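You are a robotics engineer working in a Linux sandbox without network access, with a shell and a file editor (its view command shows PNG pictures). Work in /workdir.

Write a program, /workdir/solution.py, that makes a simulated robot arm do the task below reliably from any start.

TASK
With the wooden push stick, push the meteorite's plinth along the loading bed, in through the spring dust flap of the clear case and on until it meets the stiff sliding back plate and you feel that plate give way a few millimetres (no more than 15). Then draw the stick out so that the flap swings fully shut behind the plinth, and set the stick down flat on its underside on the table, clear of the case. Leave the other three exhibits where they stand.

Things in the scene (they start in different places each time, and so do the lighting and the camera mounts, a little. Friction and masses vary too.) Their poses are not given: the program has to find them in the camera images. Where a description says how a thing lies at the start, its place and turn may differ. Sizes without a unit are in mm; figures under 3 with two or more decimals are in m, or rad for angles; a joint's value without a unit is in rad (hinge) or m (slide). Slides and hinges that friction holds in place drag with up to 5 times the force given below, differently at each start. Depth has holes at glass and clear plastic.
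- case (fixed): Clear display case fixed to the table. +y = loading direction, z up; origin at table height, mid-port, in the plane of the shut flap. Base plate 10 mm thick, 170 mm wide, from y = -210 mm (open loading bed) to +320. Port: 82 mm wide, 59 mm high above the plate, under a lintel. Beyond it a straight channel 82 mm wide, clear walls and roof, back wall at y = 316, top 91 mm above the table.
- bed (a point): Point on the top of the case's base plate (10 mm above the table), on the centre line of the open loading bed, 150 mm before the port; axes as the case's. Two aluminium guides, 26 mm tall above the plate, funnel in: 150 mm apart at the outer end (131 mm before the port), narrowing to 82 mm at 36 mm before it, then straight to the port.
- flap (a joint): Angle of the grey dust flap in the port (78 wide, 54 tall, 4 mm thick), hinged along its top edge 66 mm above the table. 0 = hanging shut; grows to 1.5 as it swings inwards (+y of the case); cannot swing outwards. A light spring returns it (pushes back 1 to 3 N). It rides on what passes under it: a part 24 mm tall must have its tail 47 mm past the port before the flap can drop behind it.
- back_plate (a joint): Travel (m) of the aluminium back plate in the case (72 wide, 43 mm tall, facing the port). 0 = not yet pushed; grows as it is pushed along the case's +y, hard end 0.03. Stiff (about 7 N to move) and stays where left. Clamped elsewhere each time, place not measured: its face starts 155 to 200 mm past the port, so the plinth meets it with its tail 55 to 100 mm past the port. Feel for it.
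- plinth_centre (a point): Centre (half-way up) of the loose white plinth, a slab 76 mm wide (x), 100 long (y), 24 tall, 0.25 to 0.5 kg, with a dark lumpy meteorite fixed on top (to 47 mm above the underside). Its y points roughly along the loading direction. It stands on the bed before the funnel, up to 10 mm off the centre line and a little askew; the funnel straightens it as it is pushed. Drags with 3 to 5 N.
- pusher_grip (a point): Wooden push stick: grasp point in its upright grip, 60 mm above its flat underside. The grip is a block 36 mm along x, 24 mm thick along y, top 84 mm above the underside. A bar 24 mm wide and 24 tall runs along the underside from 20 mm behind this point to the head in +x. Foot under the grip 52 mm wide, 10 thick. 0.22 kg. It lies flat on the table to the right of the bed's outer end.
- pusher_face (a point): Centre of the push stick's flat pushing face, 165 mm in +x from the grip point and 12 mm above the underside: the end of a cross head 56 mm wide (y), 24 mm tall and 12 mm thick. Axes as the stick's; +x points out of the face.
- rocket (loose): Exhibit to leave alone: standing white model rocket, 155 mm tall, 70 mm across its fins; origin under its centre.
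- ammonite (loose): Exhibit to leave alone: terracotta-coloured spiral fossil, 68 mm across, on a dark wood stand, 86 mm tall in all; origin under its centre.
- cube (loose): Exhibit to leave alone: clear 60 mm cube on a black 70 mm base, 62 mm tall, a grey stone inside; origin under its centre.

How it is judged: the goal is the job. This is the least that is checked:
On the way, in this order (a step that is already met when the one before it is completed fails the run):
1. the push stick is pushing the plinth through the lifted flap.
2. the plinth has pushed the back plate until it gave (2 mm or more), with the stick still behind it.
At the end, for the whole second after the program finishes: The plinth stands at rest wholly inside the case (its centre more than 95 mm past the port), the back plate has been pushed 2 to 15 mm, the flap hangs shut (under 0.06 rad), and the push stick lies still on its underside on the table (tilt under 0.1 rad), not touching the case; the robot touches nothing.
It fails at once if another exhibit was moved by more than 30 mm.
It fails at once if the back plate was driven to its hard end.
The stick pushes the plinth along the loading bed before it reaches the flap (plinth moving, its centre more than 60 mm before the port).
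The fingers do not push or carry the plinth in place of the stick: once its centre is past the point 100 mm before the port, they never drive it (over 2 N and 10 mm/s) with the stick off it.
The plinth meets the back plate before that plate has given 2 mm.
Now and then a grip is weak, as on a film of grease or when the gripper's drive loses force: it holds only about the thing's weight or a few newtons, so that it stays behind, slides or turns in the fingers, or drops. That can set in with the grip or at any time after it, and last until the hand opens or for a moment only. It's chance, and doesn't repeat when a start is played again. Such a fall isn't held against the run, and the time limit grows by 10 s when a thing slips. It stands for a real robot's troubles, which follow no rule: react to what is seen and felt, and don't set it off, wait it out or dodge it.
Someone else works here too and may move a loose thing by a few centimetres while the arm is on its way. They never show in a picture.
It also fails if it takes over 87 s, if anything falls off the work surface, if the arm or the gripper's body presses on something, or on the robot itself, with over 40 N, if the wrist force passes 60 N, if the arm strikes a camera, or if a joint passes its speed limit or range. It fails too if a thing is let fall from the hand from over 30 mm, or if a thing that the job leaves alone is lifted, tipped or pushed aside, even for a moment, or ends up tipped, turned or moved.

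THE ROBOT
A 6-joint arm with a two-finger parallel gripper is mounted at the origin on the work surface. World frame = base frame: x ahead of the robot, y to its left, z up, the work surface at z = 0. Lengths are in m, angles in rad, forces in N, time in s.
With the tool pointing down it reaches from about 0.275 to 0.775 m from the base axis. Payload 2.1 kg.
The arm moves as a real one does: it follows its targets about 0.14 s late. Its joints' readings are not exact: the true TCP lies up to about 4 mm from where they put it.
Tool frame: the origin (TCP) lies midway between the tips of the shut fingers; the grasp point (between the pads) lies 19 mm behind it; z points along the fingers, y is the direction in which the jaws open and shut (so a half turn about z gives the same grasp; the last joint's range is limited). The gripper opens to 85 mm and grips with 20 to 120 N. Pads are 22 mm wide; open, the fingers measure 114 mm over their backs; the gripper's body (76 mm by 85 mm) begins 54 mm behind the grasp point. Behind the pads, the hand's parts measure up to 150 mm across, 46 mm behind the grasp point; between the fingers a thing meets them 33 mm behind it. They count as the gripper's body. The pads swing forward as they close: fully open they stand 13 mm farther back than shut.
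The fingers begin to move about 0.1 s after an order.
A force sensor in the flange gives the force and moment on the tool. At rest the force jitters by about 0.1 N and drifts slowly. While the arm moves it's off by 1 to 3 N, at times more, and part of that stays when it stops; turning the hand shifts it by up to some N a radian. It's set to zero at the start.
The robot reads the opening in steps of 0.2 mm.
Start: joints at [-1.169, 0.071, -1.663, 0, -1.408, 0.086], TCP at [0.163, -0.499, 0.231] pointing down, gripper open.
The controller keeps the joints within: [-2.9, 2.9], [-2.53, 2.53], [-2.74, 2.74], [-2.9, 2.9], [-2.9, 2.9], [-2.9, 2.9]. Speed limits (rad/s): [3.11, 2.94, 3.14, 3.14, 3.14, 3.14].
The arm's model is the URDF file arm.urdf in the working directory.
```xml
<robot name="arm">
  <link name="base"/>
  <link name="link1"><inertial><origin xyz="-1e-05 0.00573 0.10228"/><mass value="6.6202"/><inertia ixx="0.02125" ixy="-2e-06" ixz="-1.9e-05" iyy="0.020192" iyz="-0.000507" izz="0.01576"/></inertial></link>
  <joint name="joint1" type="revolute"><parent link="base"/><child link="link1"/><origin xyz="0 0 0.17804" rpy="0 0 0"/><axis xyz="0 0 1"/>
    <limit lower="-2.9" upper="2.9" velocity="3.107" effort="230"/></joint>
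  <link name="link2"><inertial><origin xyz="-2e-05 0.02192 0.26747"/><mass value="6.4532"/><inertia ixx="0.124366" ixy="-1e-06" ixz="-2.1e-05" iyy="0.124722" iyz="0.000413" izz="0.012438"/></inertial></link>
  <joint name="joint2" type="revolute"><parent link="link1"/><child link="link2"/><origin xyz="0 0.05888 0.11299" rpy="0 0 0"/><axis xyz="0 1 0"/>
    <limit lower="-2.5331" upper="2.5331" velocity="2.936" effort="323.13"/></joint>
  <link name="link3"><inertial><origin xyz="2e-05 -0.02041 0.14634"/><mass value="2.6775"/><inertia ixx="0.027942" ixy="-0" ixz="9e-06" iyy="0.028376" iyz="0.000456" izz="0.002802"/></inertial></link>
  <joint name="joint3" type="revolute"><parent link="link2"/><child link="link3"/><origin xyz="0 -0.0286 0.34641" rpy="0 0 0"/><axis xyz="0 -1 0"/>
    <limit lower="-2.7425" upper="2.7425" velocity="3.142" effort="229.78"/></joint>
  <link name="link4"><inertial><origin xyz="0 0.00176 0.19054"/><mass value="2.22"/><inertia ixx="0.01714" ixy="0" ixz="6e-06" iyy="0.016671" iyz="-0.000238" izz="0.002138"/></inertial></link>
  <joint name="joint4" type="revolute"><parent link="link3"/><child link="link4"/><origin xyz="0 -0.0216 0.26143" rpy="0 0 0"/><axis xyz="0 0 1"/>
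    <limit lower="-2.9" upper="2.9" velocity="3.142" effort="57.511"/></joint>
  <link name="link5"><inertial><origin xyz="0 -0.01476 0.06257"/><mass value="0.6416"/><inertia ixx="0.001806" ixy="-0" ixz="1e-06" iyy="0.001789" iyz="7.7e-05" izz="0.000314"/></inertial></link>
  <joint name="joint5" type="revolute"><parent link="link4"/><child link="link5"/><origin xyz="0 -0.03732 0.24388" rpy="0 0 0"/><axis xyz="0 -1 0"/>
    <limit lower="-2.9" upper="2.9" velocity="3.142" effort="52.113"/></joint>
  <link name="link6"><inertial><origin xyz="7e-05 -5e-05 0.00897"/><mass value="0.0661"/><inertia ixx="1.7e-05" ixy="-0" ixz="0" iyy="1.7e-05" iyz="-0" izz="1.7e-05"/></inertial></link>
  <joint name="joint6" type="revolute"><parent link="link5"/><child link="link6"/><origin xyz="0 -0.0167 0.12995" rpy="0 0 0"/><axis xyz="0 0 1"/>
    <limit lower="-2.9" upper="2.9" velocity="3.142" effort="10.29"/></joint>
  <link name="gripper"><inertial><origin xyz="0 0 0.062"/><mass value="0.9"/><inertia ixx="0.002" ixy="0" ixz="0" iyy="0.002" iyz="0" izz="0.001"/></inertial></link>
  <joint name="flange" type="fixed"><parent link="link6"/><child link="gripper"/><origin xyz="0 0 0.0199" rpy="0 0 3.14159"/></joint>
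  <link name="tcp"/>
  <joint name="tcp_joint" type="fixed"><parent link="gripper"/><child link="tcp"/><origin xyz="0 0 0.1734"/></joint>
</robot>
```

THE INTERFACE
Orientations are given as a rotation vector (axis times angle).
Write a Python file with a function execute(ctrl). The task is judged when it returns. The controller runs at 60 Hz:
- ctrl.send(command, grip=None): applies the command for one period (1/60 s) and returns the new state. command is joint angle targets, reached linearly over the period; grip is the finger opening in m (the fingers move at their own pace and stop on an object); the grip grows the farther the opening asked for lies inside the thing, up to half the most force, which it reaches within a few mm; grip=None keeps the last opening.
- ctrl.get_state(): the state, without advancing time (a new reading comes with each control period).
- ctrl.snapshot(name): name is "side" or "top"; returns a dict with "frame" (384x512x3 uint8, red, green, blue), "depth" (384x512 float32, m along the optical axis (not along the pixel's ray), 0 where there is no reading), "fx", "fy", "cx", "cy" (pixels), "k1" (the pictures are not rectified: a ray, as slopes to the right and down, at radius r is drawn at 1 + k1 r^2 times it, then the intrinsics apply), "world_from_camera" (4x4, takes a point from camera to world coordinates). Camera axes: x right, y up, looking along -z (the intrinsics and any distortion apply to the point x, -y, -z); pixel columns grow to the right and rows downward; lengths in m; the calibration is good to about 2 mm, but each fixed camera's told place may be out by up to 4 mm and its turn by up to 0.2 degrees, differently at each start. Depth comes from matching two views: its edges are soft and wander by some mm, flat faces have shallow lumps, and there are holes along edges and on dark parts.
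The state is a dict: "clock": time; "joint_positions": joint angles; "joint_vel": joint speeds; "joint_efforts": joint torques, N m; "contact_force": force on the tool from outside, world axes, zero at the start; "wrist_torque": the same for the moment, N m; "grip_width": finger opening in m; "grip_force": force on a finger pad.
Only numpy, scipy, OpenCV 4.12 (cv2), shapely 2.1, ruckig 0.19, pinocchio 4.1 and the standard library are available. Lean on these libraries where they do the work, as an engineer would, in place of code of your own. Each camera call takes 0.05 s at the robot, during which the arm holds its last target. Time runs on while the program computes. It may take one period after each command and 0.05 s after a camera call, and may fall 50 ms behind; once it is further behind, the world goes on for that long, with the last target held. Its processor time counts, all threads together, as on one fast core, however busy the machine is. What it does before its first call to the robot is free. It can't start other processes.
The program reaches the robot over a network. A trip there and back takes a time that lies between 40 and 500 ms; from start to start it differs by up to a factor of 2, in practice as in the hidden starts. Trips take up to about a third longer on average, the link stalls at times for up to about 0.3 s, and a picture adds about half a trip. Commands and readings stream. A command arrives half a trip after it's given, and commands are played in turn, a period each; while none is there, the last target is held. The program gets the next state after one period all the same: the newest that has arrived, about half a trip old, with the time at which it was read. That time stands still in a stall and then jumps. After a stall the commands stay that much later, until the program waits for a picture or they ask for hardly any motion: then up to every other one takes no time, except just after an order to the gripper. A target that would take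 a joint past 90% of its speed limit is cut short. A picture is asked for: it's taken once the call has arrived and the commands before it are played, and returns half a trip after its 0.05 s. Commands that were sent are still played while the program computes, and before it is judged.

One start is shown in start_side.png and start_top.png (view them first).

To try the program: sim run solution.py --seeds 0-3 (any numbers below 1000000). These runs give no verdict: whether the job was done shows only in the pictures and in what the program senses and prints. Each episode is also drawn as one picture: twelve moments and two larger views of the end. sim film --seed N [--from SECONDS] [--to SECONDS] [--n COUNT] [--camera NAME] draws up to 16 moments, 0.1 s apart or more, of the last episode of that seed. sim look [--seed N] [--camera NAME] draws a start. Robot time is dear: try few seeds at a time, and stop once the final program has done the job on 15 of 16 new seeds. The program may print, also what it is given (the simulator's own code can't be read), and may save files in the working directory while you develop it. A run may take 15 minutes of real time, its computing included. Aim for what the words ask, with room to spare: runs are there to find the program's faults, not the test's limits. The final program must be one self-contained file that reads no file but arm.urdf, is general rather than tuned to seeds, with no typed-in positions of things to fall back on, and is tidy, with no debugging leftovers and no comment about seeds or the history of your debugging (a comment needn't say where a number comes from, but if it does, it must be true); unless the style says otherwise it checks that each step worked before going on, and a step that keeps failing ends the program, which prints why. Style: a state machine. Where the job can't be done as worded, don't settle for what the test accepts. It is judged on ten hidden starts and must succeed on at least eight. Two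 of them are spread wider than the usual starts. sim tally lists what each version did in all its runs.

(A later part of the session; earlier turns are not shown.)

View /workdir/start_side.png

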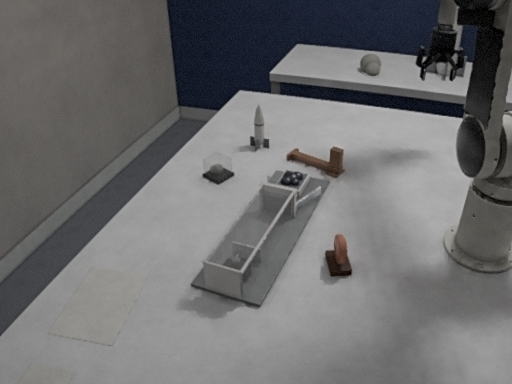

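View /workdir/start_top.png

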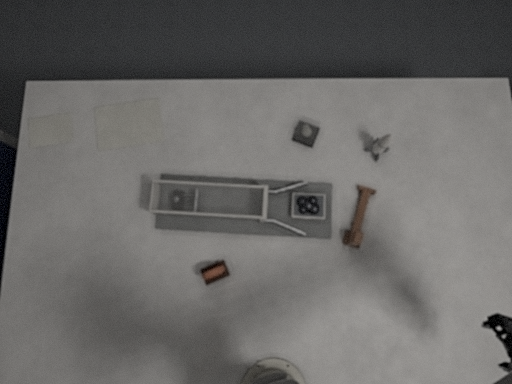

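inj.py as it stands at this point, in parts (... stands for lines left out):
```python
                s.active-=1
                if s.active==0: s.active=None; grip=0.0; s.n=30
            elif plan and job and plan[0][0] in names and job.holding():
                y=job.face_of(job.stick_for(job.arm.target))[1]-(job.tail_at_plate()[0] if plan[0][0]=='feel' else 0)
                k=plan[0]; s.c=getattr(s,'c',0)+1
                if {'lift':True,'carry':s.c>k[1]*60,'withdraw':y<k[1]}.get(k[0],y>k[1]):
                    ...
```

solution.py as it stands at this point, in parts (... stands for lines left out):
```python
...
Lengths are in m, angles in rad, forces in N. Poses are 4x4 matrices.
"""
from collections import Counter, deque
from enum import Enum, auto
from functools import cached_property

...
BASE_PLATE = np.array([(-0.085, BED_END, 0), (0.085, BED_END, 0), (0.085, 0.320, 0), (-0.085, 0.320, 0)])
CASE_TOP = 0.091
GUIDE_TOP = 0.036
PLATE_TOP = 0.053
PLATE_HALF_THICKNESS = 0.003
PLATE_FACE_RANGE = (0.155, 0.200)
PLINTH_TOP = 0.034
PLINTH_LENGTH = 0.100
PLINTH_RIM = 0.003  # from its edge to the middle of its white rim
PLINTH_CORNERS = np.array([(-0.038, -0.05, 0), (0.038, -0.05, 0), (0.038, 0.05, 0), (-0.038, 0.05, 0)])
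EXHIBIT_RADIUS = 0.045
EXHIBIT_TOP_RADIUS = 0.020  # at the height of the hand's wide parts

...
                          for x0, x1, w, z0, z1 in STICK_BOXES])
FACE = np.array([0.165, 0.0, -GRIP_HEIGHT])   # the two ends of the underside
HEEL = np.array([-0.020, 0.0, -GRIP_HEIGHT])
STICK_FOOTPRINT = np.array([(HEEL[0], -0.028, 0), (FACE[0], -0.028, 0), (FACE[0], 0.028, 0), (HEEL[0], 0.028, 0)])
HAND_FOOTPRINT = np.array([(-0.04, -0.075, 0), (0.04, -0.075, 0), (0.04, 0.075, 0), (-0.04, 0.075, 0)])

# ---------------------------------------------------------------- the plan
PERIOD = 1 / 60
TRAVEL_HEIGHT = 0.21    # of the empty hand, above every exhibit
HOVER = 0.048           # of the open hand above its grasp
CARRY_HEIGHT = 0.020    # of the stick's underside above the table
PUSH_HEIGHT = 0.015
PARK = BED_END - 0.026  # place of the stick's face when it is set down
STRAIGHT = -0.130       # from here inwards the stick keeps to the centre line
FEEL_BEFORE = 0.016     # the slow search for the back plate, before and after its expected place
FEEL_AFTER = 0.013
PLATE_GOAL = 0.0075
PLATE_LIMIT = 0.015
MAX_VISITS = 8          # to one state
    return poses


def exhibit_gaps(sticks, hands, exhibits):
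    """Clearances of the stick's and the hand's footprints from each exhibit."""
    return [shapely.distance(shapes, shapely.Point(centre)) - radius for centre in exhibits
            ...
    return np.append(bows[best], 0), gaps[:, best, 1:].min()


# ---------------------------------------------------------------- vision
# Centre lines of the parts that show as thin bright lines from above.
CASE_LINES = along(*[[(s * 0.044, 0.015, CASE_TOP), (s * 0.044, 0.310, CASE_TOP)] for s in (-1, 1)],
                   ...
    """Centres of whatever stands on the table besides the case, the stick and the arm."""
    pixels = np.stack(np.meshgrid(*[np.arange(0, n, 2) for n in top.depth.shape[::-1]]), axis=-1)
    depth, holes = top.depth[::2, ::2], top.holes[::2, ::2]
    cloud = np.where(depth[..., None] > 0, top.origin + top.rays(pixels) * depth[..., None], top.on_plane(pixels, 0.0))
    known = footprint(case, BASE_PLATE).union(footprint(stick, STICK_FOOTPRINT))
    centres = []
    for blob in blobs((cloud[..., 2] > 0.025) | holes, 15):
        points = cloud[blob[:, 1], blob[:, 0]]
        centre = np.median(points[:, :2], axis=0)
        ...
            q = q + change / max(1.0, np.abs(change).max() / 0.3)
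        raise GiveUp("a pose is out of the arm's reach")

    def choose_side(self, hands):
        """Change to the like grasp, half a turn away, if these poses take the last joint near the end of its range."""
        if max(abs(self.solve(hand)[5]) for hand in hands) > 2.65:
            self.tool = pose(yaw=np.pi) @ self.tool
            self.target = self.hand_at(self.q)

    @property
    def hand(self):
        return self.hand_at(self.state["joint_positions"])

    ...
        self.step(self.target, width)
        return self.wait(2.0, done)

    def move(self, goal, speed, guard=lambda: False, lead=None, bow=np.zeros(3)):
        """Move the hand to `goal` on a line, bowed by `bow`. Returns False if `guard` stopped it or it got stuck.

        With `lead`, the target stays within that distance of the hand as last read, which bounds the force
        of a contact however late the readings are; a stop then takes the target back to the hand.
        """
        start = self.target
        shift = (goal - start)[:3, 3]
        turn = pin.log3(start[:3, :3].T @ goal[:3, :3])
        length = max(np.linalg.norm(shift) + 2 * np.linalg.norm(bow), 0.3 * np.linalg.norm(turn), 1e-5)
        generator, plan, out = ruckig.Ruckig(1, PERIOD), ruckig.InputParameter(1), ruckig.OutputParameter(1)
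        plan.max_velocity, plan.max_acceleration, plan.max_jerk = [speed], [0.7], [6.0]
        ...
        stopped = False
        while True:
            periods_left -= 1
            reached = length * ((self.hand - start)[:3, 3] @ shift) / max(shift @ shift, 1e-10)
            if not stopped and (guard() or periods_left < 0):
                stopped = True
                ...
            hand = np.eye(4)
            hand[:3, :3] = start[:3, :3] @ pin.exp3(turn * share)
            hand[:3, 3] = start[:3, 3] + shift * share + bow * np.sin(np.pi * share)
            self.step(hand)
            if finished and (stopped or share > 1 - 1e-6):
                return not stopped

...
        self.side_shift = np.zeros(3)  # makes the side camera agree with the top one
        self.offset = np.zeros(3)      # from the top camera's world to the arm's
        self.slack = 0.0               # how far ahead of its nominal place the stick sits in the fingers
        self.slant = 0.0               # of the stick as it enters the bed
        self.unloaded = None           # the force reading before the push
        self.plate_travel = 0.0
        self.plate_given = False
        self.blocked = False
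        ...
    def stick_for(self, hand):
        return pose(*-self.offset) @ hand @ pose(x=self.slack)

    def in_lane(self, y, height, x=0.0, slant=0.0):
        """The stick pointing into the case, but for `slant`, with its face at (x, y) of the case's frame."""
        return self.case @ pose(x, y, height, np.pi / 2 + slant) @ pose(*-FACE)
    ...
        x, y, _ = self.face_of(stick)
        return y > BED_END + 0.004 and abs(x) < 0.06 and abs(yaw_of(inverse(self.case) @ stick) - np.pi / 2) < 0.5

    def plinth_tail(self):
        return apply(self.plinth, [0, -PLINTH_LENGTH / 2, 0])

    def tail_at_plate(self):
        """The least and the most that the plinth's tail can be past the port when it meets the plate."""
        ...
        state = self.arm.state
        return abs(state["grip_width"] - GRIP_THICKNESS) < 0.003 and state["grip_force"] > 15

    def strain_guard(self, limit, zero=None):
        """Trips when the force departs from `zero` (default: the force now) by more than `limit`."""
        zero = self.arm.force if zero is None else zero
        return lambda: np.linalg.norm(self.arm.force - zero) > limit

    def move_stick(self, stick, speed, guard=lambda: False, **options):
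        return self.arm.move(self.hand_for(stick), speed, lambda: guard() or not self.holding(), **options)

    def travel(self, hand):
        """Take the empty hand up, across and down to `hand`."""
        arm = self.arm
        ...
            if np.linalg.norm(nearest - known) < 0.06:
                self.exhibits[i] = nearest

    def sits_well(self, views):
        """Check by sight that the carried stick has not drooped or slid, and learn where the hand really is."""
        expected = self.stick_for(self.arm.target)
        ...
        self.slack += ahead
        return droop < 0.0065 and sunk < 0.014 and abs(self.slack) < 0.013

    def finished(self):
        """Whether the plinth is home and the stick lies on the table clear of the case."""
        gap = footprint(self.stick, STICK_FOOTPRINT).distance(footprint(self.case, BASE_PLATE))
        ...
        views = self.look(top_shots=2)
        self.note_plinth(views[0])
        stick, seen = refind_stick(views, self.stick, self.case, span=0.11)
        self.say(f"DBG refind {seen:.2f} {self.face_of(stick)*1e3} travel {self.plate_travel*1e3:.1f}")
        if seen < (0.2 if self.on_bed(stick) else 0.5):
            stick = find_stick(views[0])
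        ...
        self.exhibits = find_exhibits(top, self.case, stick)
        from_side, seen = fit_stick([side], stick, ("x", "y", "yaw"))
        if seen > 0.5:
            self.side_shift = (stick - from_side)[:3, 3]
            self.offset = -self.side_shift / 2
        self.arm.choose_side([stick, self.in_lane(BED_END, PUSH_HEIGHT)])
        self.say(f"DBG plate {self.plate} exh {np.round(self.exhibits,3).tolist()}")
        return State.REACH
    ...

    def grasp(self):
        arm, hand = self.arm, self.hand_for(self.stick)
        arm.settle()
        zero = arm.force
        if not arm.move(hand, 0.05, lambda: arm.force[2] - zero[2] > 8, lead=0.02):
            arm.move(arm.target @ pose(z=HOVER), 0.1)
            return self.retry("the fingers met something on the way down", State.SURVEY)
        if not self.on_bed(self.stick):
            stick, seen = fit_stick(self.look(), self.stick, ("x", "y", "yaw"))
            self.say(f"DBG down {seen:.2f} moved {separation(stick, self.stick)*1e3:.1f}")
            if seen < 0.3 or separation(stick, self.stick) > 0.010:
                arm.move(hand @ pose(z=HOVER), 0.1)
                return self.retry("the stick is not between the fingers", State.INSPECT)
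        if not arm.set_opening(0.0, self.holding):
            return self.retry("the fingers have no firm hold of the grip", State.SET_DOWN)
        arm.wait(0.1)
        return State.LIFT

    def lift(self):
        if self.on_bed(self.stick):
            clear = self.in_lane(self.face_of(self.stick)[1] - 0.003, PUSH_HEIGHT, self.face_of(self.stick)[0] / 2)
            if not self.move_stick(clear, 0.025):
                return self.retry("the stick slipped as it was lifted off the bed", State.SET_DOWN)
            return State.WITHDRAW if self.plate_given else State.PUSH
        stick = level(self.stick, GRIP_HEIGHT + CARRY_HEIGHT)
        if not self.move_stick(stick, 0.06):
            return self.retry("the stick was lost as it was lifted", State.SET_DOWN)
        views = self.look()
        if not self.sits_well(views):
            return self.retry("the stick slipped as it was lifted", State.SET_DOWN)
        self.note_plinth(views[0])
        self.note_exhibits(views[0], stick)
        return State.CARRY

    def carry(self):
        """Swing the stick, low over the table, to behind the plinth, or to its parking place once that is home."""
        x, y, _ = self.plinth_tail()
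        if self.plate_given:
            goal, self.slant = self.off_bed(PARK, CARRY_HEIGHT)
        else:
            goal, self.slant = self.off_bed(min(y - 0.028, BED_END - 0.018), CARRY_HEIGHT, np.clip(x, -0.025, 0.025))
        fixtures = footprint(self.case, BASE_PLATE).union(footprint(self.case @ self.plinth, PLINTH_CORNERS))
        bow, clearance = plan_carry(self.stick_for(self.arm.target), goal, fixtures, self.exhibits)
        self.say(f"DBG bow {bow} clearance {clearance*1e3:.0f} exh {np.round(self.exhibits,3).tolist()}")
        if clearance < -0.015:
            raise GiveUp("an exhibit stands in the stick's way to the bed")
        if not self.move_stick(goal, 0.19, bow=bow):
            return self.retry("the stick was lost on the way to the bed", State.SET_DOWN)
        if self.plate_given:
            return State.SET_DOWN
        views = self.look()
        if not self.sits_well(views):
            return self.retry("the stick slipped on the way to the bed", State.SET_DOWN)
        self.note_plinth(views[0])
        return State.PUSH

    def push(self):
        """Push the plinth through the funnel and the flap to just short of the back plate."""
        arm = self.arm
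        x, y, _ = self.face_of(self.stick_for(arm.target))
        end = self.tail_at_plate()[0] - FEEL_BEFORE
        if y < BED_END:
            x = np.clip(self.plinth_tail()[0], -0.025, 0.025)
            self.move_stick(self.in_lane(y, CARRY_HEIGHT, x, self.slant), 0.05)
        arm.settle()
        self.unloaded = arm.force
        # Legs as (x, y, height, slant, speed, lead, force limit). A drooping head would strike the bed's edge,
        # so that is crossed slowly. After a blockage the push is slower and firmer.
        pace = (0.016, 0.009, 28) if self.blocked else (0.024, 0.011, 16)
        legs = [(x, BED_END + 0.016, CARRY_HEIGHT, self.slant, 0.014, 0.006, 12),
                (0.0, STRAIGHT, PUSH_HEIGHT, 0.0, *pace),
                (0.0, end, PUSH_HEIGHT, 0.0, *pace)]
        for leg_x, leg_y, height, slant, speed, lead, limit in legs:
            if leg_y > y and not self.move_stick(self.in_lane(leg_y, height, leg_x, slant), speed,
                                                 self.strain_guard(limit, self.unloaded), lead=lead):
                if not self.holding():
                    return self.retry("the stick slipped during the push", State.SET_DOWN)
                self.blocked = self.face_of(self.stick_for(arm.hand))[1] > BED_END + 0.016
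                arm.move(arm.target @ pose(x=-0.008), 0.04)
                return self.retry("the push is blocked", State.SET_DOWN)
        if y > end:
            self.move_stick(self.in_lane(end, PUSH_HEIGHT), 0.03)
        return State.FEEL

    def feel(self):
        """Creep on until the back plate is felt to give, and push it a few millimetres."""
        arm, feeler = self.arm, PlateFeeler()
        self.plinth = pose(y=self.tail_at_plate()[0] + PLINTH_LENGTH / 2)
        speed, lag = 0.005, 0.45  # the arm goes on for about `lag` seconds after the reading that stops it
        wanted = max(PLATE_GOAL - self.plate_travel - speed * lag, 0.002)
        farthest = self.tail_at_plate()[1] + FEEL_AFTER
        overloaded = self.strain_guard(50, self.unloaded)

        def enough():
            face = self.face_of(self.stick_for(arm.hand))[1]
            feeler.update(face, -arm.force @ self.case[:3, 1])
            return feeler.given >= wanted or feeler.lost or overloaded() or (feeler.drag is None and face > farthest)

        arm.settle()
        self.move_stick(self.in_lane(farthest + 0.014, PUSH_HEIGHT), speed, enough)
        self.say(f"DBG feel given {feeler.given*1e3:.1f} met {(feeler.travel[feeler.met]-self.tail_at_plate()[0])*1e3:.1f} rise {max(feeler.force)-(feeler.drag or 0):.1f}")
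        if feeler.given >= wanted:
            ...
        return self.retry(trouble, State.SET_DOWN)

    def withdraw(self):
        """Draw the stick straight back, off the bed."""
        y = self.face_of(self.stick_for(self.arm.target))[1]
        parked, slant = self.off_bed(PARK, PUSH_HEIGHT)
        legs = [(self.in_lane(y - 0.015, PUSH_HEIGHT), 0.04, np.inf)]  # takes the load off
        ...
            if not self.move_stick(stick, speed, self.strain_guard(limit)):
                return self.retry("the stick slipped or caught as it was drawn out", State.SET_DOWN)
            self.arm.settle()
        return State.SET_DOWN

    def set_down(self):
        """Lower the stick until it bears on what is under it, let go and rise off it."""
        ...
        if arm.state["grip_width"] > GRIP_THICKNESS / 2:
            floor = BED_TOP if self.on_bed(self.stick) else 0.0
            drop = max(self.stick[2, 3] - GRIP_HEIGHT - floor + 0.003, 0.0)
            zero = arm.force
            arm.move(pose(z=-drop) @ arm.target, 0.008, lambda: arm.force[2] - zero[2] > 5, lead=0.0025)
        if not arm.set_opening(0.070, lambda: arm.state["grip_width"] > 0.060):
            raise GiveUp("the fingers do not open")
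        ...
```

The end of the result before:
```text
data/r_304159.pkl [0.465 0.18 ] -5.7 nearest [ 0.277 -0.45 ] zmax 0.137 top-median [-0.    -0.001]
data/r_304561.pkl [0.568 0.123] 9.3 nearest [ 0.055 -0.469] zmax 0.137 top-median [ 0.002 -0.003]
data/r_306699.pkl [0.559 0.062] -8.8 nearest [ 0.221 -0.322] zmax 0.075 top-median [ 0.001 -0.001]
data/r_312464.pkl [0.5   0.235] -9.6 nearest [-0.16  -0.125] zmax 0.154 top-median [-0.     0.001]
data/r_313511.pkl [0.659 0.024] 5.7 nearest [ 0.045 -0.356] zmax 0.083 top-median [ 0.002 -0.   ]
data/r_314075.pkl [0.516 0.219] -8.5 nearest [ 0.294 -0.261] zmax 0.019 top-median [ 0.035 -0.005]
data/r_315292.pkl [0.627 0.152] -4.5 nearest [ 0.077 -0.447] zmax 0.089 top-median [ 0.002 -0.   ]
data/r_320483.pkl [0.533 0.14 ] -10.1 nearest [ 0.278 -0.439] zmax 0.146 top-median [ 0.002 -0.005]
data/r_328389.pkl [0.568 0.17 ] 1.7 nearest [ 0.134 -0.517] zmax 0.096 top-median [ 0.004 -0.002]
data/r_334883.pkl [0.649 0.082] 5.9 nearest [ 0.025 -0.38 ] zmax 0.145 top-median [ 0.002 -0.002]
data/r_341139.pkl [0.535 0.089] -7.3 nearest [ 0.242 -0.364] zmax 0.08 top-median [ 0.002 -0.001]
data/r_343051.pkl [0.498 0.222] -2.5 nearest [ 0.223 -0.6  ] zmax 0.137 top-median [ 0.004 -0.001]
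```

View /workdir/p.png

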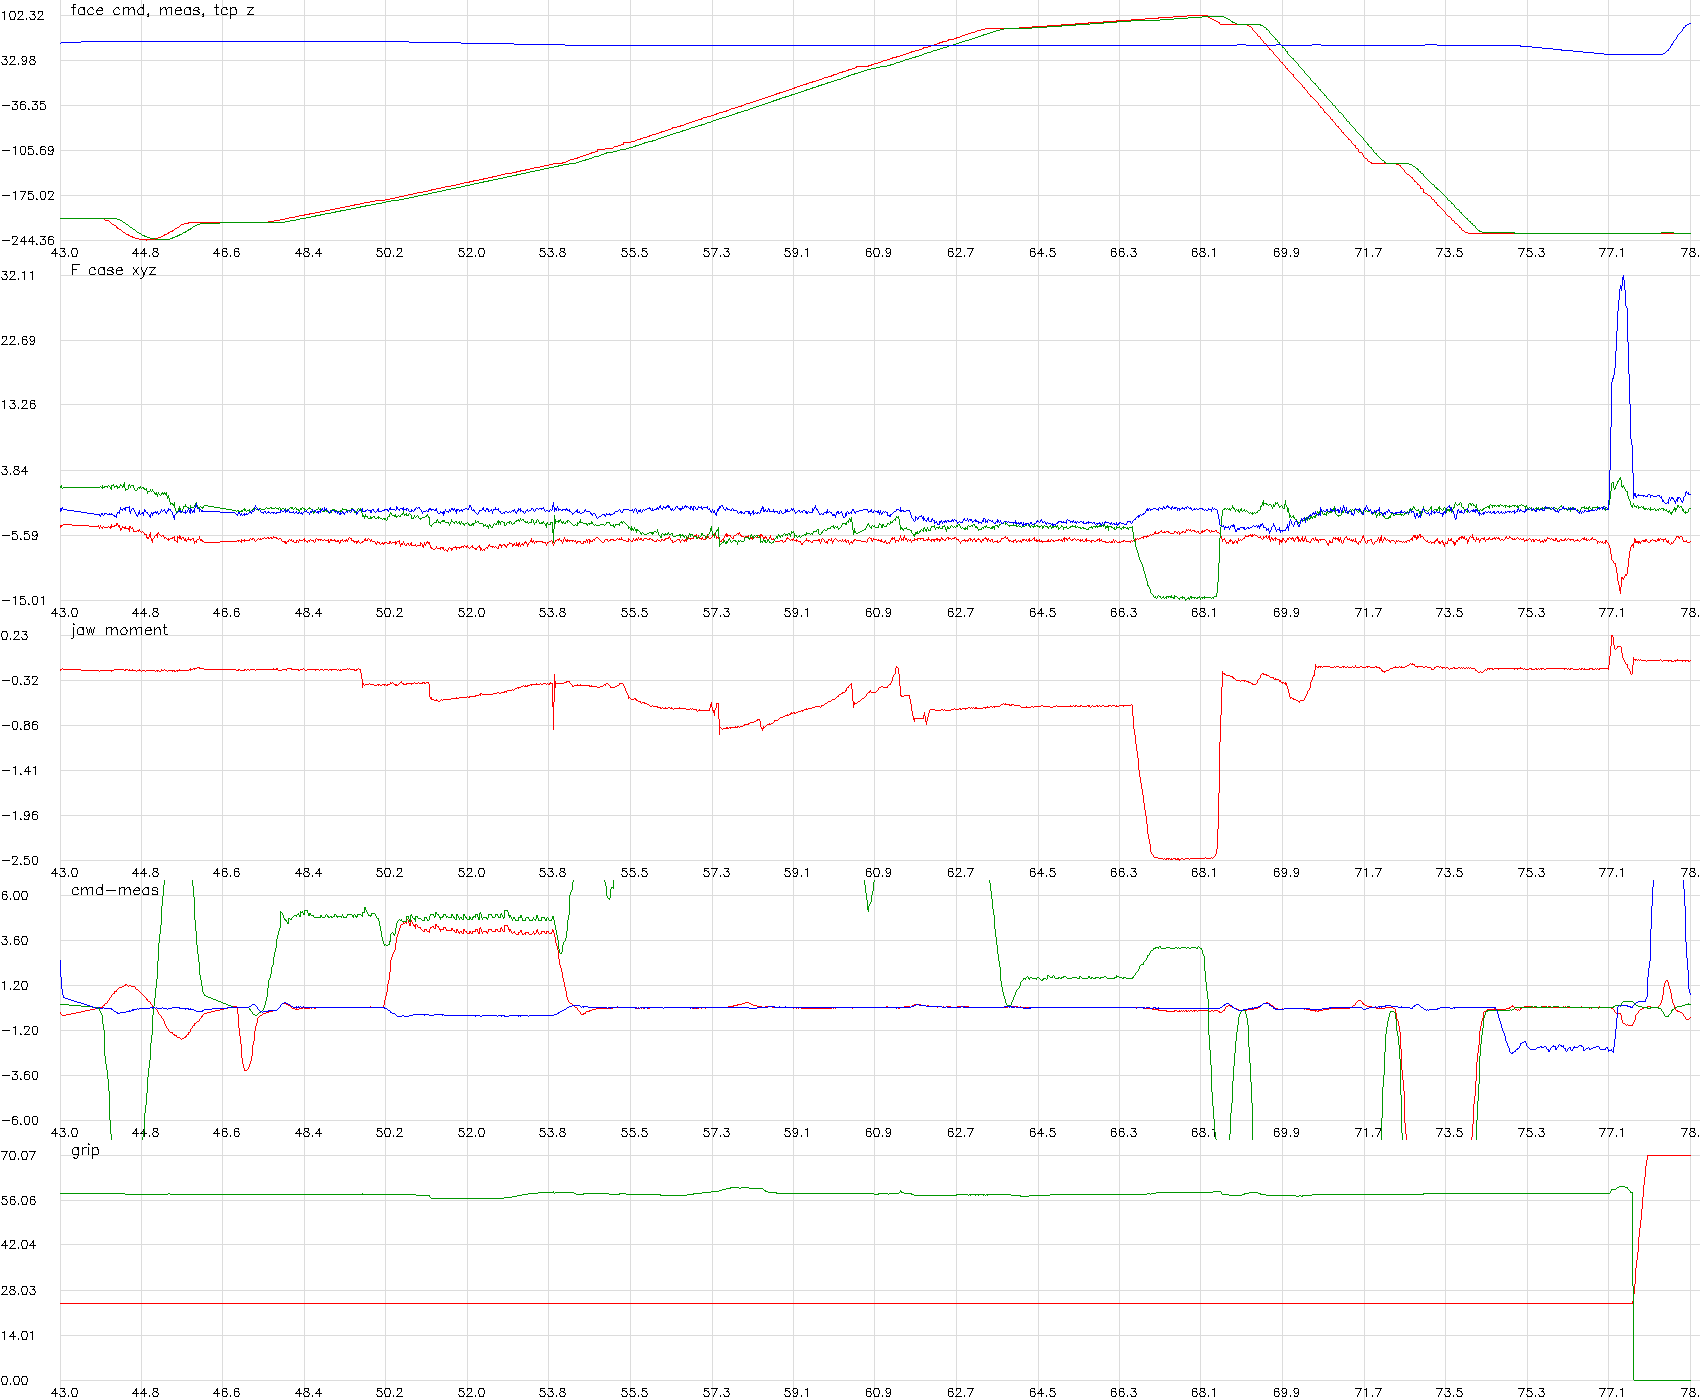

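```bash
cd /workdir; python3 - <<'E'
s=open('solution.py').read()
def rep(a,b):
    global s
    assert s.count(a)==1,(s.count(a),a); s=s.replace(a,b)
def between(a,b,new):
    global s
    assert s.count(a)==1,(s.count(a),a); i=s.index(a); j=s.index(b,i); s=s[:i]+new+s[j:]

rep("EXHIBIT_RADIUS = 0.045","EXHIBIT_RADIUS = 0.048")
rep("PLATE_TOP = 0.053\n","GUIDES = shapely.MultiLineString([[(s * 0.075, -0.131), (s * 0.041, -0.036), (s * 0.041, 0.0)] for s in (-1, 1)])\nPLATE_TOP = 0.053\n")
between("STICK_FOOTPRINT =","\n# ---------------------------------------------------------------- the plan",'''HEAD_HALF_WIDTH = 0.028


def symmetric(half):
    return np.array([(x, y, 0) for x, y in half] + [(x, -y, 0) for x, y in reversed(half)])


STICK_FOOTPRINT = symmetric([(-0.020, 0.026), (0.020, 0.026), (0.020, 0.012), (0.153, 0.012), (0.153, 0.028),
                             (0.165, 0.028)])
HAND_FOOTPRINT = symmetric([(-0.040, 0.045), (-0.022, 0.075), (0.022, 0.075), (0.040, 0.045)])
''')
between("PARK = BED_END","FEEL_BEFORE",'''ENTRY = BED_END + 0.016  # place of the stick's face when it is safely over the bed's edge
PARK = BED_END - 0.026  # and when it is set down
''')
between("def exhibit_gaps(","# ---------------------------------------------------------------- vision",'''# ---------------------------------------------------------------- paths
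def exhibit_gaps(sticks, hands, exhibits):
    """Clearances of the stick's and the hand's footprints from each exhibit."""
    return [shapely.distance(shapes, shapely.Point(centre)) - radius for centre in exhibits
            for shapes, radius in ((sticks, EXHIBIT_RADIUS), (hands, EXHIBIT_TOP_RADIUS))]


@dataclass(frozen=True)
class Lane:
    """The stick's way into the case. To pass an exhibit behind the bed it enters slanted and straightens as it goes."""

    slant: float = 0.0
    straight: float = -0.130  # from here inwards the stick lies along the centre line

    def at(self, y, height, x=0.0):
        """The stick's pose in the case's frame when the foremost point of its head is at y."""
        slant = np.interp(y, [ENTRY, self.straight], [self.slant, 0.0])
        x -= 0.018 * np.clip(self.slant / 0.4, -1, 1) * (slant / self.slant if slant else 0)  # centres that point
        return pose(x, y - HEAD_HALF_WIDTH * abs(np.sin(slant)), height, np.pi / 2 + slant) @ pose(*-FACE)

    def room(self, outermost, x, exhibits):
        """Least clearance from the guides and the exhibits on the way in from `outermost`."""
        poses = [self.at(y, 0.0, np.interp(y, [ENTRY, self.straight], [x, 0.0]))
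                 for y in np.linspace(outermost, self.straight, 10)]
        sticks, hands = ([footprint(T, corners) for T in poses] for corners in (STICK_FOOTPRINT, HAND_FOOTPRINT))
        return np.min([shapely.distance(sticks, GUIDES)] + exhibit_gaps(sticks, hands, exhibits))


def plan_lane(outermost, x, exhibits, side):
    """The straightest lane with room to spare, else the roomiest, and its room. All in the case's frame.

    Slants that put the grip on the `side` (the sign of x) where it already is are preferred.
    """
    lanes = [Lane(slant / 10, straight) for slant in range(-9, 10) for straight in (-0.130, -0.100, -0.070, -0.045)]
    lanes.sort(key=lambda lane: abs(lane.slant) + 4 * lane.straight + 0.5 * (lane.slant * side < 0))
    tried = []
    for lane in lanes:
        tried.append((lane, lane.room(outermost, x, exhibits)))
        if tried[-1][1] > 0.010:
            break
    return max(tried, key=lambda entry: entry[1])


def plan_carry(start, goal, fixtures, exhibits):
    """The sideways bow of a level carry that best keeps clear of things, or None if none does."""
    share = np.linspace(0, 1, 25)
    bows = np.stack(np.meshgrid(*[np.linspace(-0.12, 0.12, 9)] * 2), axis=-1).reshape(-1, 2)
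    yaws = yaw_of(start) + share * yaw_of(inverse(start) @ goal)
    places = (start[:2, 3] + share[:, None] * (goal - start)[:2, 3]
              + bows[:, None] * np.sin(np.pi * share)[:, None])

    def swept(corners):
        return shapely.polygons(places[:, :, None] + [apply(pose(yaw=yaw), corners)[:, :2] for yaw in yaws])

    sticks, hands = swept(STICK_FOOTPRINT), swept(HAND_FOOTPRINT)
    gaps = np.array([shapely.distance(sticks, fixtures)] + exhibit_gaps(sticks, hands, exhibits))
    cost = (np.clip(1 - gaps / 0.035, 0, None) ** 3).sum(axis=(0, 2)) + 3 * np.linalg.norm(bows, axis=1)
    best = np.argmin(cost)
    needed = np.minimum(gaps[:, best, [0, -1]].min(axis=1) - 0.002, 0.005)  # the ends may be tight already
    return np.append(bows[best], 0) if np.all(gaps[:, best].min(axis=1) > needed) else None


''')
rep("from enum import","from dataclasses import dataclass\nfrom enum import")
between("    cloud = np.where(depth","    known =",'''    cloud = np.where(depth[..., None] > 0, top.origin + top.rays(pixels) * depth[..., None], top.on_plane(pixels, 0.03))
''')
rep("blobs((cloud[..., 2] > 0.025) | holes, 15)","blobs((cloud[..., 2] > 0.025) & (depth > 0) | holes, 15)")
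between("    def choose_side(","    @property\n    def hand(",'''    def choose_side(self, hands):
        """Of the two like grasps, half a turn apart, take the one that keeps the last joint farther from its ends."""
        turns = np.array([self.solve(hand)[5] for hand in hands])
        if np.cos(np.unwrap(turns).mean()) < 0:
            self.tool = pose(yaw=np.pi) @ self.tool
            self.target = self.hand_at(self.q)

''')
rep("0.3 * np.linalg.norm(turn)","0.22 * np.linalg.norm(turn)")
rep("lead=None, bow=np.zeros(3)):","lead=None, bow=np.zeros(3), pivot=np.zeros(3)):")
rep('''        """Move the hand to `goal` on a line, bowed by `bow`. Returns False if `guard` stopped it or it got stuck.
''','''        """Move the hand to `goal`, its point `pivot` on a line bowed by `bow`. False if `guard` trips or it sticks.
''')
rep('''        start = self.target
        shift =''','''        start, goal = self.target @ pose(*pivot), goal @ pose(*pivot)
        shift =''')
rep("((self.hand - start)[:3, 3] @ shift)","((apply(self.hand, pivot) - start[:3, 3]) @ shift)")
rep("            self.step(hand)\n            if finished","            self.step(hand @ pose(*-pivot))\n            if finished")
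between("        self.slant = 0.0 ","        self.plate_travel = 0.0","        self.lane = Lane()\n")
between("    def in_lane(","    def plinth_tail(",'''    def in_lane(self, y, height, x=0.0):
        return self.case @ self.lane.at(y, height, x)

    def tip_of(self, stick):
        """How far along the case the foremost point of the stick's head is."""
        return apply(inverse(self.case) @ stick, STICK_FOOTPRINT[5:7])[:, 1].max()

    def tip(self):
        return self.tip_of(self.stick_for(self.arm.target))

    def on_bed(self, stick):
        local = inverse(self.case) @ stick
        return self.tip_of(stick) > BED_END + 0.004 and abs(apply(local, FACE)[0]) < 0.07 and local[1, 0] > 0.4

''')
rep("STICK_FOOTPRINT[5:7])","FACE_CORNERS)")
rep("HEAD_HALF_WIDTH = 0.028\n","HEAD_HALF_WIDTH = 0.028\nFACE_CORNERS = FACE + [(0, -HEAD_HALF_WIDTH, 0), (0, HEAD_HALF_WIDTH, 0)]\n")
rep('''    def strain_guard(self, limit, zero=None):
        """Trips when the force departs from `zero` (default: the force now) by more than `limit`."""
        zero = self.arm.force if zero is None else zero
''','''    def strain_guard(self, limit):
        """Trips when the force departs from what it is now by more than `limit`."""
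        zero = self.arm.force
''')
rep('''    def travel(self, hand):''','''    def slide(self, y, speed, limit, height=PUSH_HEIGHT, x=0.0, lead=None):
        """Move the stick along the lane. False if it is lost or the force changes by more than `limit`."""
        goal = self.in_lane(y, height, x)
        turn = abs(yaw_of(inverse(self.arm.target) @ goal))
        return self.move_stick(goal, speed, self.strain_guard(limit + FORCE_DRIFT * turn), lead=lead, pivot=FACE)

    def travel(self, hand):''')
rep("PLATE_GOAL =","FORCE_DRIFT = 12        # allowance for the force sensor's shift, per radian that the hand turns\nPLATE_GOAL =")
between("    def sits_well(","    def finished(",'''    def sits_well(self, views, free):
        """Check by sight that the held stick has not drooped or slid, and learn from its face where it really is."""
        expected = self.stick_for(self.arm.target)
        guesses = [expected]
        if "pitch" in free:
            guesses.append(expected @ pose(pitch=CARRY_HEIGHT / FACE[0]))
        stick, seen = best_fit(views, guesses, free)
        ahead, aside, up = apply(inverse(expected) @ stick, FACE) - FACE
        self.say(f"DBG hold seen {seen:.2f} ahead {ahead*1e3:.1f} aside {aside*1e3:.1f} droop {-up*1e3:.1f}")
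        if seen < 0.25 or abs(aside) > 0.02 or up < -0.007 or abs(self.slack + ahead) > 0.014:
            return False
        self.offset -= aside * expected[:3, 1]
        self.slack += ahead
        return True

''')
rep("{self.face_of(stick)*1e3}","{self.tip_of(stick)*1e3}")
rep('''            self.side_shift = (stick - from_side)[:3, 3]
            self.offset = -self.side_shift / 2
''','''            disagreement, sight = (stick - from_side)[:3, 3], stick[:3, 3] - side.origin
            self.side_shift = disagreement - sight * (disagreement @ sight) / (sight @ sight)
            self.offset = -0.3 * disagreement  # the truth lies between them, nearer the top camera
''')
between("        if not self.on_bed(self.stick):\n            stick, seen = fit_stick(self.look()","    def feel(",'''        if not arm.set_opening(0.0, self.holding):
            return self.retry("the fingers have no firm hold of the grip", State.SET_DOWN)
        if not self.on_bed(self.stick) and not self.sits_well(self.look(), ("x", "y")):
            return self.retry("the grip is not in the middle of the fingers", State.SET_DOWN)
        return State.LIFT

    def lift(self):
        if self.on_bed(self.stick):
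            self.arm.wait(0.15)
            if not self.slide(self.tip() - 0.003, 0.025, limit=30):
                return self.retry("the stick slipped or caught as it was lifted off the bed", State.SET_DOWN)
            return State.WITHDRAW if self.plate_given else State.PUSH
        stick = level(self.stick_for(self.arm.target), GRIP_HEIGHT + CARRY_HEIGHT)
        if not self.move_stick(stick, 0.06):
            return self.retry("the stick was lost as it was lifted", State.SET_DOWN)
        views = self.look()
        if not self.sits_well(views, ("x", "z", "pitch")):
            return self.retry("the stick slipped as it was lifted", State.SET_DOWN)
        self.note_plinth(views[0])
        self.note_exhibits(views[0], stick)
        return State.CARRY

    def carry(self):
        """Swing the stick to behind the plinth, or to its parking place once the plinth is home."""
        start, to_case = self.stick_for(self.arm.target), inverse(self.case)
        x, y = self.plinth_tail()
        y = PARK if self.plate_given else min(y - 0.028, BED_END - 0.018)
        exhibits = [apply(to_case, np.append(centre, 0))[:2] for centre in self.exhibits]
        self.lane, room = plan_lane(min(y, PARK), x, exhibits, side=np.sign((to_case @ start)[0, 3]))
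        if room < -0.010:
            raise GiveUp("an exhibit leaves the stick no way onto the bed")
        goal = self.in_lane(y, CARRY_HEIGHT, x)
        fixtures = footprint(self.case, BASE_PLATE).union(footprint(self.case @ self.plinth, PLINTH_CORNERS))
        bow = plan_carry(start, goal, fixtures, self.exhibits)
        self.say(f"DBG bow {bow} {self.lane} room {room*1e3:.0f} exh {np.round(exhibits,3).tolist()}")
        if bow is not None:  # low over the table, where a fall does no harm
            arrived = self.move_stick(goal, 0.16, bow=bow)
        else:
            over = [level(end, OVER_EXHIBITS + GRIP_HEIGHT) for end in (start, goal)]
            arrived = all(self.move_stick(stick, 0.16) for stick in (*over, pose(z=0.03) @ goal))
            arrived = arrived and self.move_stick(goal, 0.02, self.strain_guard(8), lead=0.005)
        if not arrived:
            return self.retry("the stick was lost on the way to the bed", State.SET_DOWN)
        if self.plate_given:
            return State.SET_DOWN
        views = self.look()
        if not self.sits_well(views, ("x", "y", "z", "pitch")):
            return self.retry("the stick slipped on the way to the bed", State.SET_DOWN)
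        self.note_plinth(views[0])
        return State.PUSH

    def push(self):
        """Push the plinth through the funnel and the flap to just short of the back plate."""
        arm = self.arm
        y, end = self.tip(), self.tail_at_plate()[0] - FEEL_BEFORE
        pace = dict(speed=0.016, lead=0.009, limit=26) if self.blocked else dict(speed=0.024, lead=0.011, limit=15)
        legs = [dict(y=stop, **pace) for stop in (self.lane.straight, end) if stop > y]
        if y < BED_END:  # line up with the plinth, then cross the bed's edge slowly: a drooping head would strike it
            entry = dict(height=CARRY_HEIGHT, x=self.plinth_tail()[0], limit=12)
            legs = [dict(y=y, speed=0.05, **entry), dict(y=ENTRY, speed=0.014, lead=0.006, **entry)] + legs
        elif y > end:
            legs = [dict(y=end, speed=0.03, limit=20)]
        arm.settle()
        for leg in legs:
            if self.slide(**leg):
                continue
            if not self.holding():
                return self.retry("the stick slipped during the push", State.SET_DOWN)
            self.blocked = self.tip_of(self.stick_for(arm.hand)) > ENTRY  # if so, the next push is slower and firmer
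            arm.move(arm.target @ pose(x=-0.010), 0.04)
            return self.retry("the push is blocked", State.SET_DOWN)
        return State.FEEL

''')
rep('''        return apply(self.plinth, [0, -PLINTH_LENGTH / 2, 0])
''','''        """Where the head is to meet the plinth: (x, y) in the case's frame."""
        x, y, _ = apply(self.plinth, [0, -PLINTH_LENGTH / 2, 0])
        return np.clip(x, -0.025, 0.025), y
''')
rep("PUSH_HEIGHT = 0.015\n","PUSH_HEIGHT = 0.015\nOVER_EXHIBITS = 0.175\n")
rep("        overloaded = self.strain_guard(50, self.unloaded)\n","        arm.settle()\n        overloaded = self.strain_guard(45)\n")
rep("face = self.face_of(self.stick_for(arm.hand))[1]","face = self.tip_of(self.stick_for(arm.hand))")
rep("        arm.settle()\n        self.move_stick(self.in_lane(farthest","        self.move_stick(self.in_lane(farthest")
between('''        y = self.face_of(self.stick_for(self.arm.target))[1]''',"        return State.SET_DOWN\n\n    def set_down",'''        y = self.tip() - 0.015
        stops = [stop for stop in (self.lane.straight, ENTRY) if self.lane.slant and stop < y] + [PARK]
        eased = self.slide(y, 0.04, limit=np.inf)  # takes the load off
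        self.arm.settle()
        if not (eased and all(self.slide(stop, 0.08, limit=15) for stop in stops)):
            return self.retry("the stick slipped or caught as it was drawn out", State.SET_DOWN)
''')
rep('"""Draw the stick straight back, off the bed."""','"""Draw the stick back along the lane, off the bed."""')
rep('''            zero = arm.force
            arm.move(pose(z=-drop) @ arm.target, 0.008, lambda: arm.force[2] - zero[2] > 5, lead=0.0025)
''','''            lowered, zero = pose(z=-drop) @ arm.target, arm.force
            for goal, speed, lead in ((pose(z=min(drop, CARRY_HEIGHT + 0.005)) @ lowered, 0.04, 0.015),
                                      (lowered, 0.007, 0.0023)):
                if not arm.move(goal, speed, lambda: arm.force[2] - zero[2] > 4, lead=lead):
                    break
''')
open('solution.py','w').write(s)
E
grep -n "face_of\|unloaded\|STRAIGHT\|self.slant" solution.py
sed -i 's/job.face_of(job.stick_for(job.arm.target))\[1\]/job.tip()/' inj.py
cat > t8.py <<'E'
from solution import *
import time
for ey in (-.30,-.33,-.36,-.40,-.45):
    print(ey,end=': ')
    for ex in (-.06,-.03,0,.025,.05,.08,.11):
        t=time.process_time(); l,r=plan_lane(-.236,0,[(ex,ey),(.3,-.2),(-.2,.1)],-1); print(f'({l.slant:+.1f},{l.straight*1e3:.0f},r{r*1e3:.0f},{time.process_time()-t:.2f}s)',end=' ')
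    print()
E
python3 t8.py; cat solution.py rec.py > dev.py; sim run dev.py --seeds 7-9 | grep -v "DBG bar"
```

```text
150:        slant = np.interp(y, [ENTRY, self.straight], [self.slant, 0.0])
151:        x -= 0.018 * np.clip(self.slant / 0.4, -1, 1) * (slant / self.slant if slant else 0)  # centres that point
-0.3: (+0.4,-45,r-12,0.06s) (+0.6,-70,r-25,0.06s) (-0.9,-70,r-38,0.06s) (-0.6,-70,r-27,0.05s) (-0.5,-45,r-18,0.04s) (-0.4,-45,r3,0.04s) (+0.0,-130,r15,0.00s) 
-0.33: (+0.6,-45,r10,0.04s) (+0.8,-45,r-3,0.04s) (-0.9,-45,r-15,0.04s) (-0.9,-45,r-5,0.04s) (-0.7,-45,r4,0.04s) (-0.4,-70,r11,0.01s) (+0.0,-130,r15,0.00s) 
-0.36: (+0.6,-100,r11,0.03s) (+0.8,-45,r15,0.04s) (+0.9,-45,r3,0.04s) (-0.9,-70,r11,0.03s) (-0.6,-70,r13,0.02s) (-0.3,-100,r10,0.01s) (+0.0,-130,r15,0.00s) 
-0.4: (+0.5,-130,r19,0.02s) (+0.7,-130,r11,0.03s) (-0.8,-100,r10,0.02s) (-0.8,-130,r15,0.02s) (-0.5,-130,r13,0.01s) (-0.3,-130,r17,0.00s) (+0.0,-130,r15,0.00s) 
-0.45: (+0.3,-130,r10,0.02s) (-0.8,-130,r11,0.02s) (-0.7,-130,r17,0.01s) (-0.6,-130,r23,0.01s) (-0.4,-130,r14,0.01s) (-0.2,-130,r16,0.00s) (+0.0,-130,r24,0.00s) 
seed 7: ran (44.69 s, 0.18 s of it while the program computed)
  peaks (forces smoothed over 0.04 s; joint_speed as a share of its limit): {'wrist_N': 25.48, 'joint_speed': 0.28}
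  printed:
      0.0 s  SURVEY
      0.2 s  DBG plate 0.19425000000000003 exh [[0.794, -0.105], [0.697, -0.295], [0.3, 0.17]]
      0.2 s  REACH
      3.8 s  INSPECT
      4.0 s  DBG inspect 0.54 moved 0.7 plinth [   5.73552328 -144.64570335]
      4.0 s  GRASP
      6.9 s  DBG hold seen 0.50 ahead 0.6 aside -0.5 droop -0.0
      6.9 s  LIFT
      8.3 s  DBG hold seen 0.39 ahead -0.2 aside 0.0 droop 0.5
      8.3 s  CARRY
      8.3 s  DBG bow [ 0.   -0.03  0.  ] Lane(slant=0.0, straight=-0.13) room 44 exh [[0.355, -0.251], [0.278, -0.454], [-0.161, -0.027]]
     11.3 s  DBG hold seen 0.62 ahead -1.3 aside 0.2 droop -0.0
     11.3 s  PUSH
     26.7 s  FEEL
     32.2 s  DBG feel given 5.3 met 0.6 rise 10.5
     32.2 s  WITHDRAW
     37.5 s  SET_DOWN
     42.1 s  INSPECT
     42.3 s  DBG inspect 0.62 moved 16.6 plinth [  0.   144.25]
     42.3 s  done: plinth in the case, back plate pushed 7.3 mm, stick on the table
    rec 304159
seed 8: ran (49.02 s, 0.5 s of it while the program computed)
  peaks (forces smoothed over 0.04 s; joint_speed as a share of its limit): {'wrist_N': 15.22, 'joint_speed': 0.29}; upsets: ['pusher was moved 16 mm at 3.6 s']
  printed:
      0.0 s  SURVEY
      0.2 s  DBG plate 0.17400000000000002 exh [[0.936, -0.258], [0.87, -0.233], [0.712, -0.296], [0.349, 0.185]]
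      0.2 s  REACH
      3.8 s  INSPECT
      4.1 s  DBG inspect 0.88 moved 16.7 plinth [  -8.75665155 -143.95829625]
      4.1 s  REACH
      5.2 s  INSPECT
      5.5 s  DBG inspect 0.76 moved 1.8 plinth [  -8.75665155 -143.95829625]
      5.5 s  GRASP
      8.3 s  DBG hold seen 0.63 ahead -0.2 aside -3.0 droop -0.0
      8.3 s  LIFT
      9.8 s  DBG hold seen 0.59 ahead 0.2 aside 0.0 droop -1.5
      9.8 s  CARRY
      9.8 s  DBG bow [-0.03 -0.03  0.  ] Lane(slant=-0.7, straight=-0.1) room 11 exh [[0.251, -0.368], [0.188, -0.336], [0.025, -0.384], [-0.286, 0.132]]
     12.6 s  DBG hold seen 0.66 ahead -1.5 aside 2.2 droop -0.6
     12.6 s  PUSH
     30.1 s  FEEL
     35.5 s  DBG feel given 5.3 met -0.5 rise 10.9
     35.5 s  WITHDRAW
     41.7 s  SET_DOWN
     46.4 s  INSPECT
     46.7 s  DBG inspect 0.84 moved 15.4 plinth [  0. 124.]
     46.7 s  done: plinth in the case, back plate pushed 5.3 mm, stick on the table
    rec 334883
seed 9: ran (46.24 s, 0.35 s of it while the program computed)
  peaks (forces smoothed over 0.04 s; joint_speed as a share of its limit): {'wrist_N': 13.71, 'joint_speed': 0.32}; upsets: ['pusher was moved 22 mm at 2.8 s']
  printed:
      0.0 s  SURVEY
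      0.2 s  DBG plate 0.19625000000000004 exh [[0.841, -0.098], [0.738, -0.326], [0.32, 0.231]]
      0.2 s  REACH
      3.4 s  INSPECT
      3.7 s  DBG inspect 0.64 moved 20.7 plinth [ -10.06538793 -145.77720388]
      3.7 s  REACH
      4.6 s  INSPECT
      4.8 s  DBG inspect 0.70 moved 0.6 plinth [ -10.06538793 -145.77720388]
      4.8 s  GRASP
      7.5 s  DBG hold seen 0.60 ahead 1.1 aside 4.3 droop -0.0
      7.5 s  LIFT
      8.7 s  DBG hold seen 0.61 ahead -0.1 aside -0.0 droop 1.6
      8.7 s  CARRY
      8.7 s  DBG bow [ 0.   -0.03  0.  ] Lane(slant=-0.7, straight=-0.07) room 12 exh [[0.169, -0.139], [0.044, -0.349], [-0.317, 0.241]]
     11.9 s  DBG hold seen 0.65 ahead -2.9 aside -6.3 droop 3.1
     11.9 s  PUSH
     28.9 s  FEEL
     33.7 s  DBG feel given 5.3 met -3.7 rise 13.3
     33.7 s  WITHDRAW
     39.7 s  SET_DOWN
     43.9 s  INSPECT
     44.2 s  DBG inspect 0.73 moved 15.5 plinth [  0.   146.25]
     44.2 s  done: plinth in the case, back plate pushed 6.0 mm, stick on the table
    rec 313511
seed 7 drawn, picture: /workdir/pics/film_25_7.png
seed 8 drawn, picture: /workdir/pics/film_25_8.png
seed 9 drawn, picture: /workdir/pics/film_25_9.png
3 run
```

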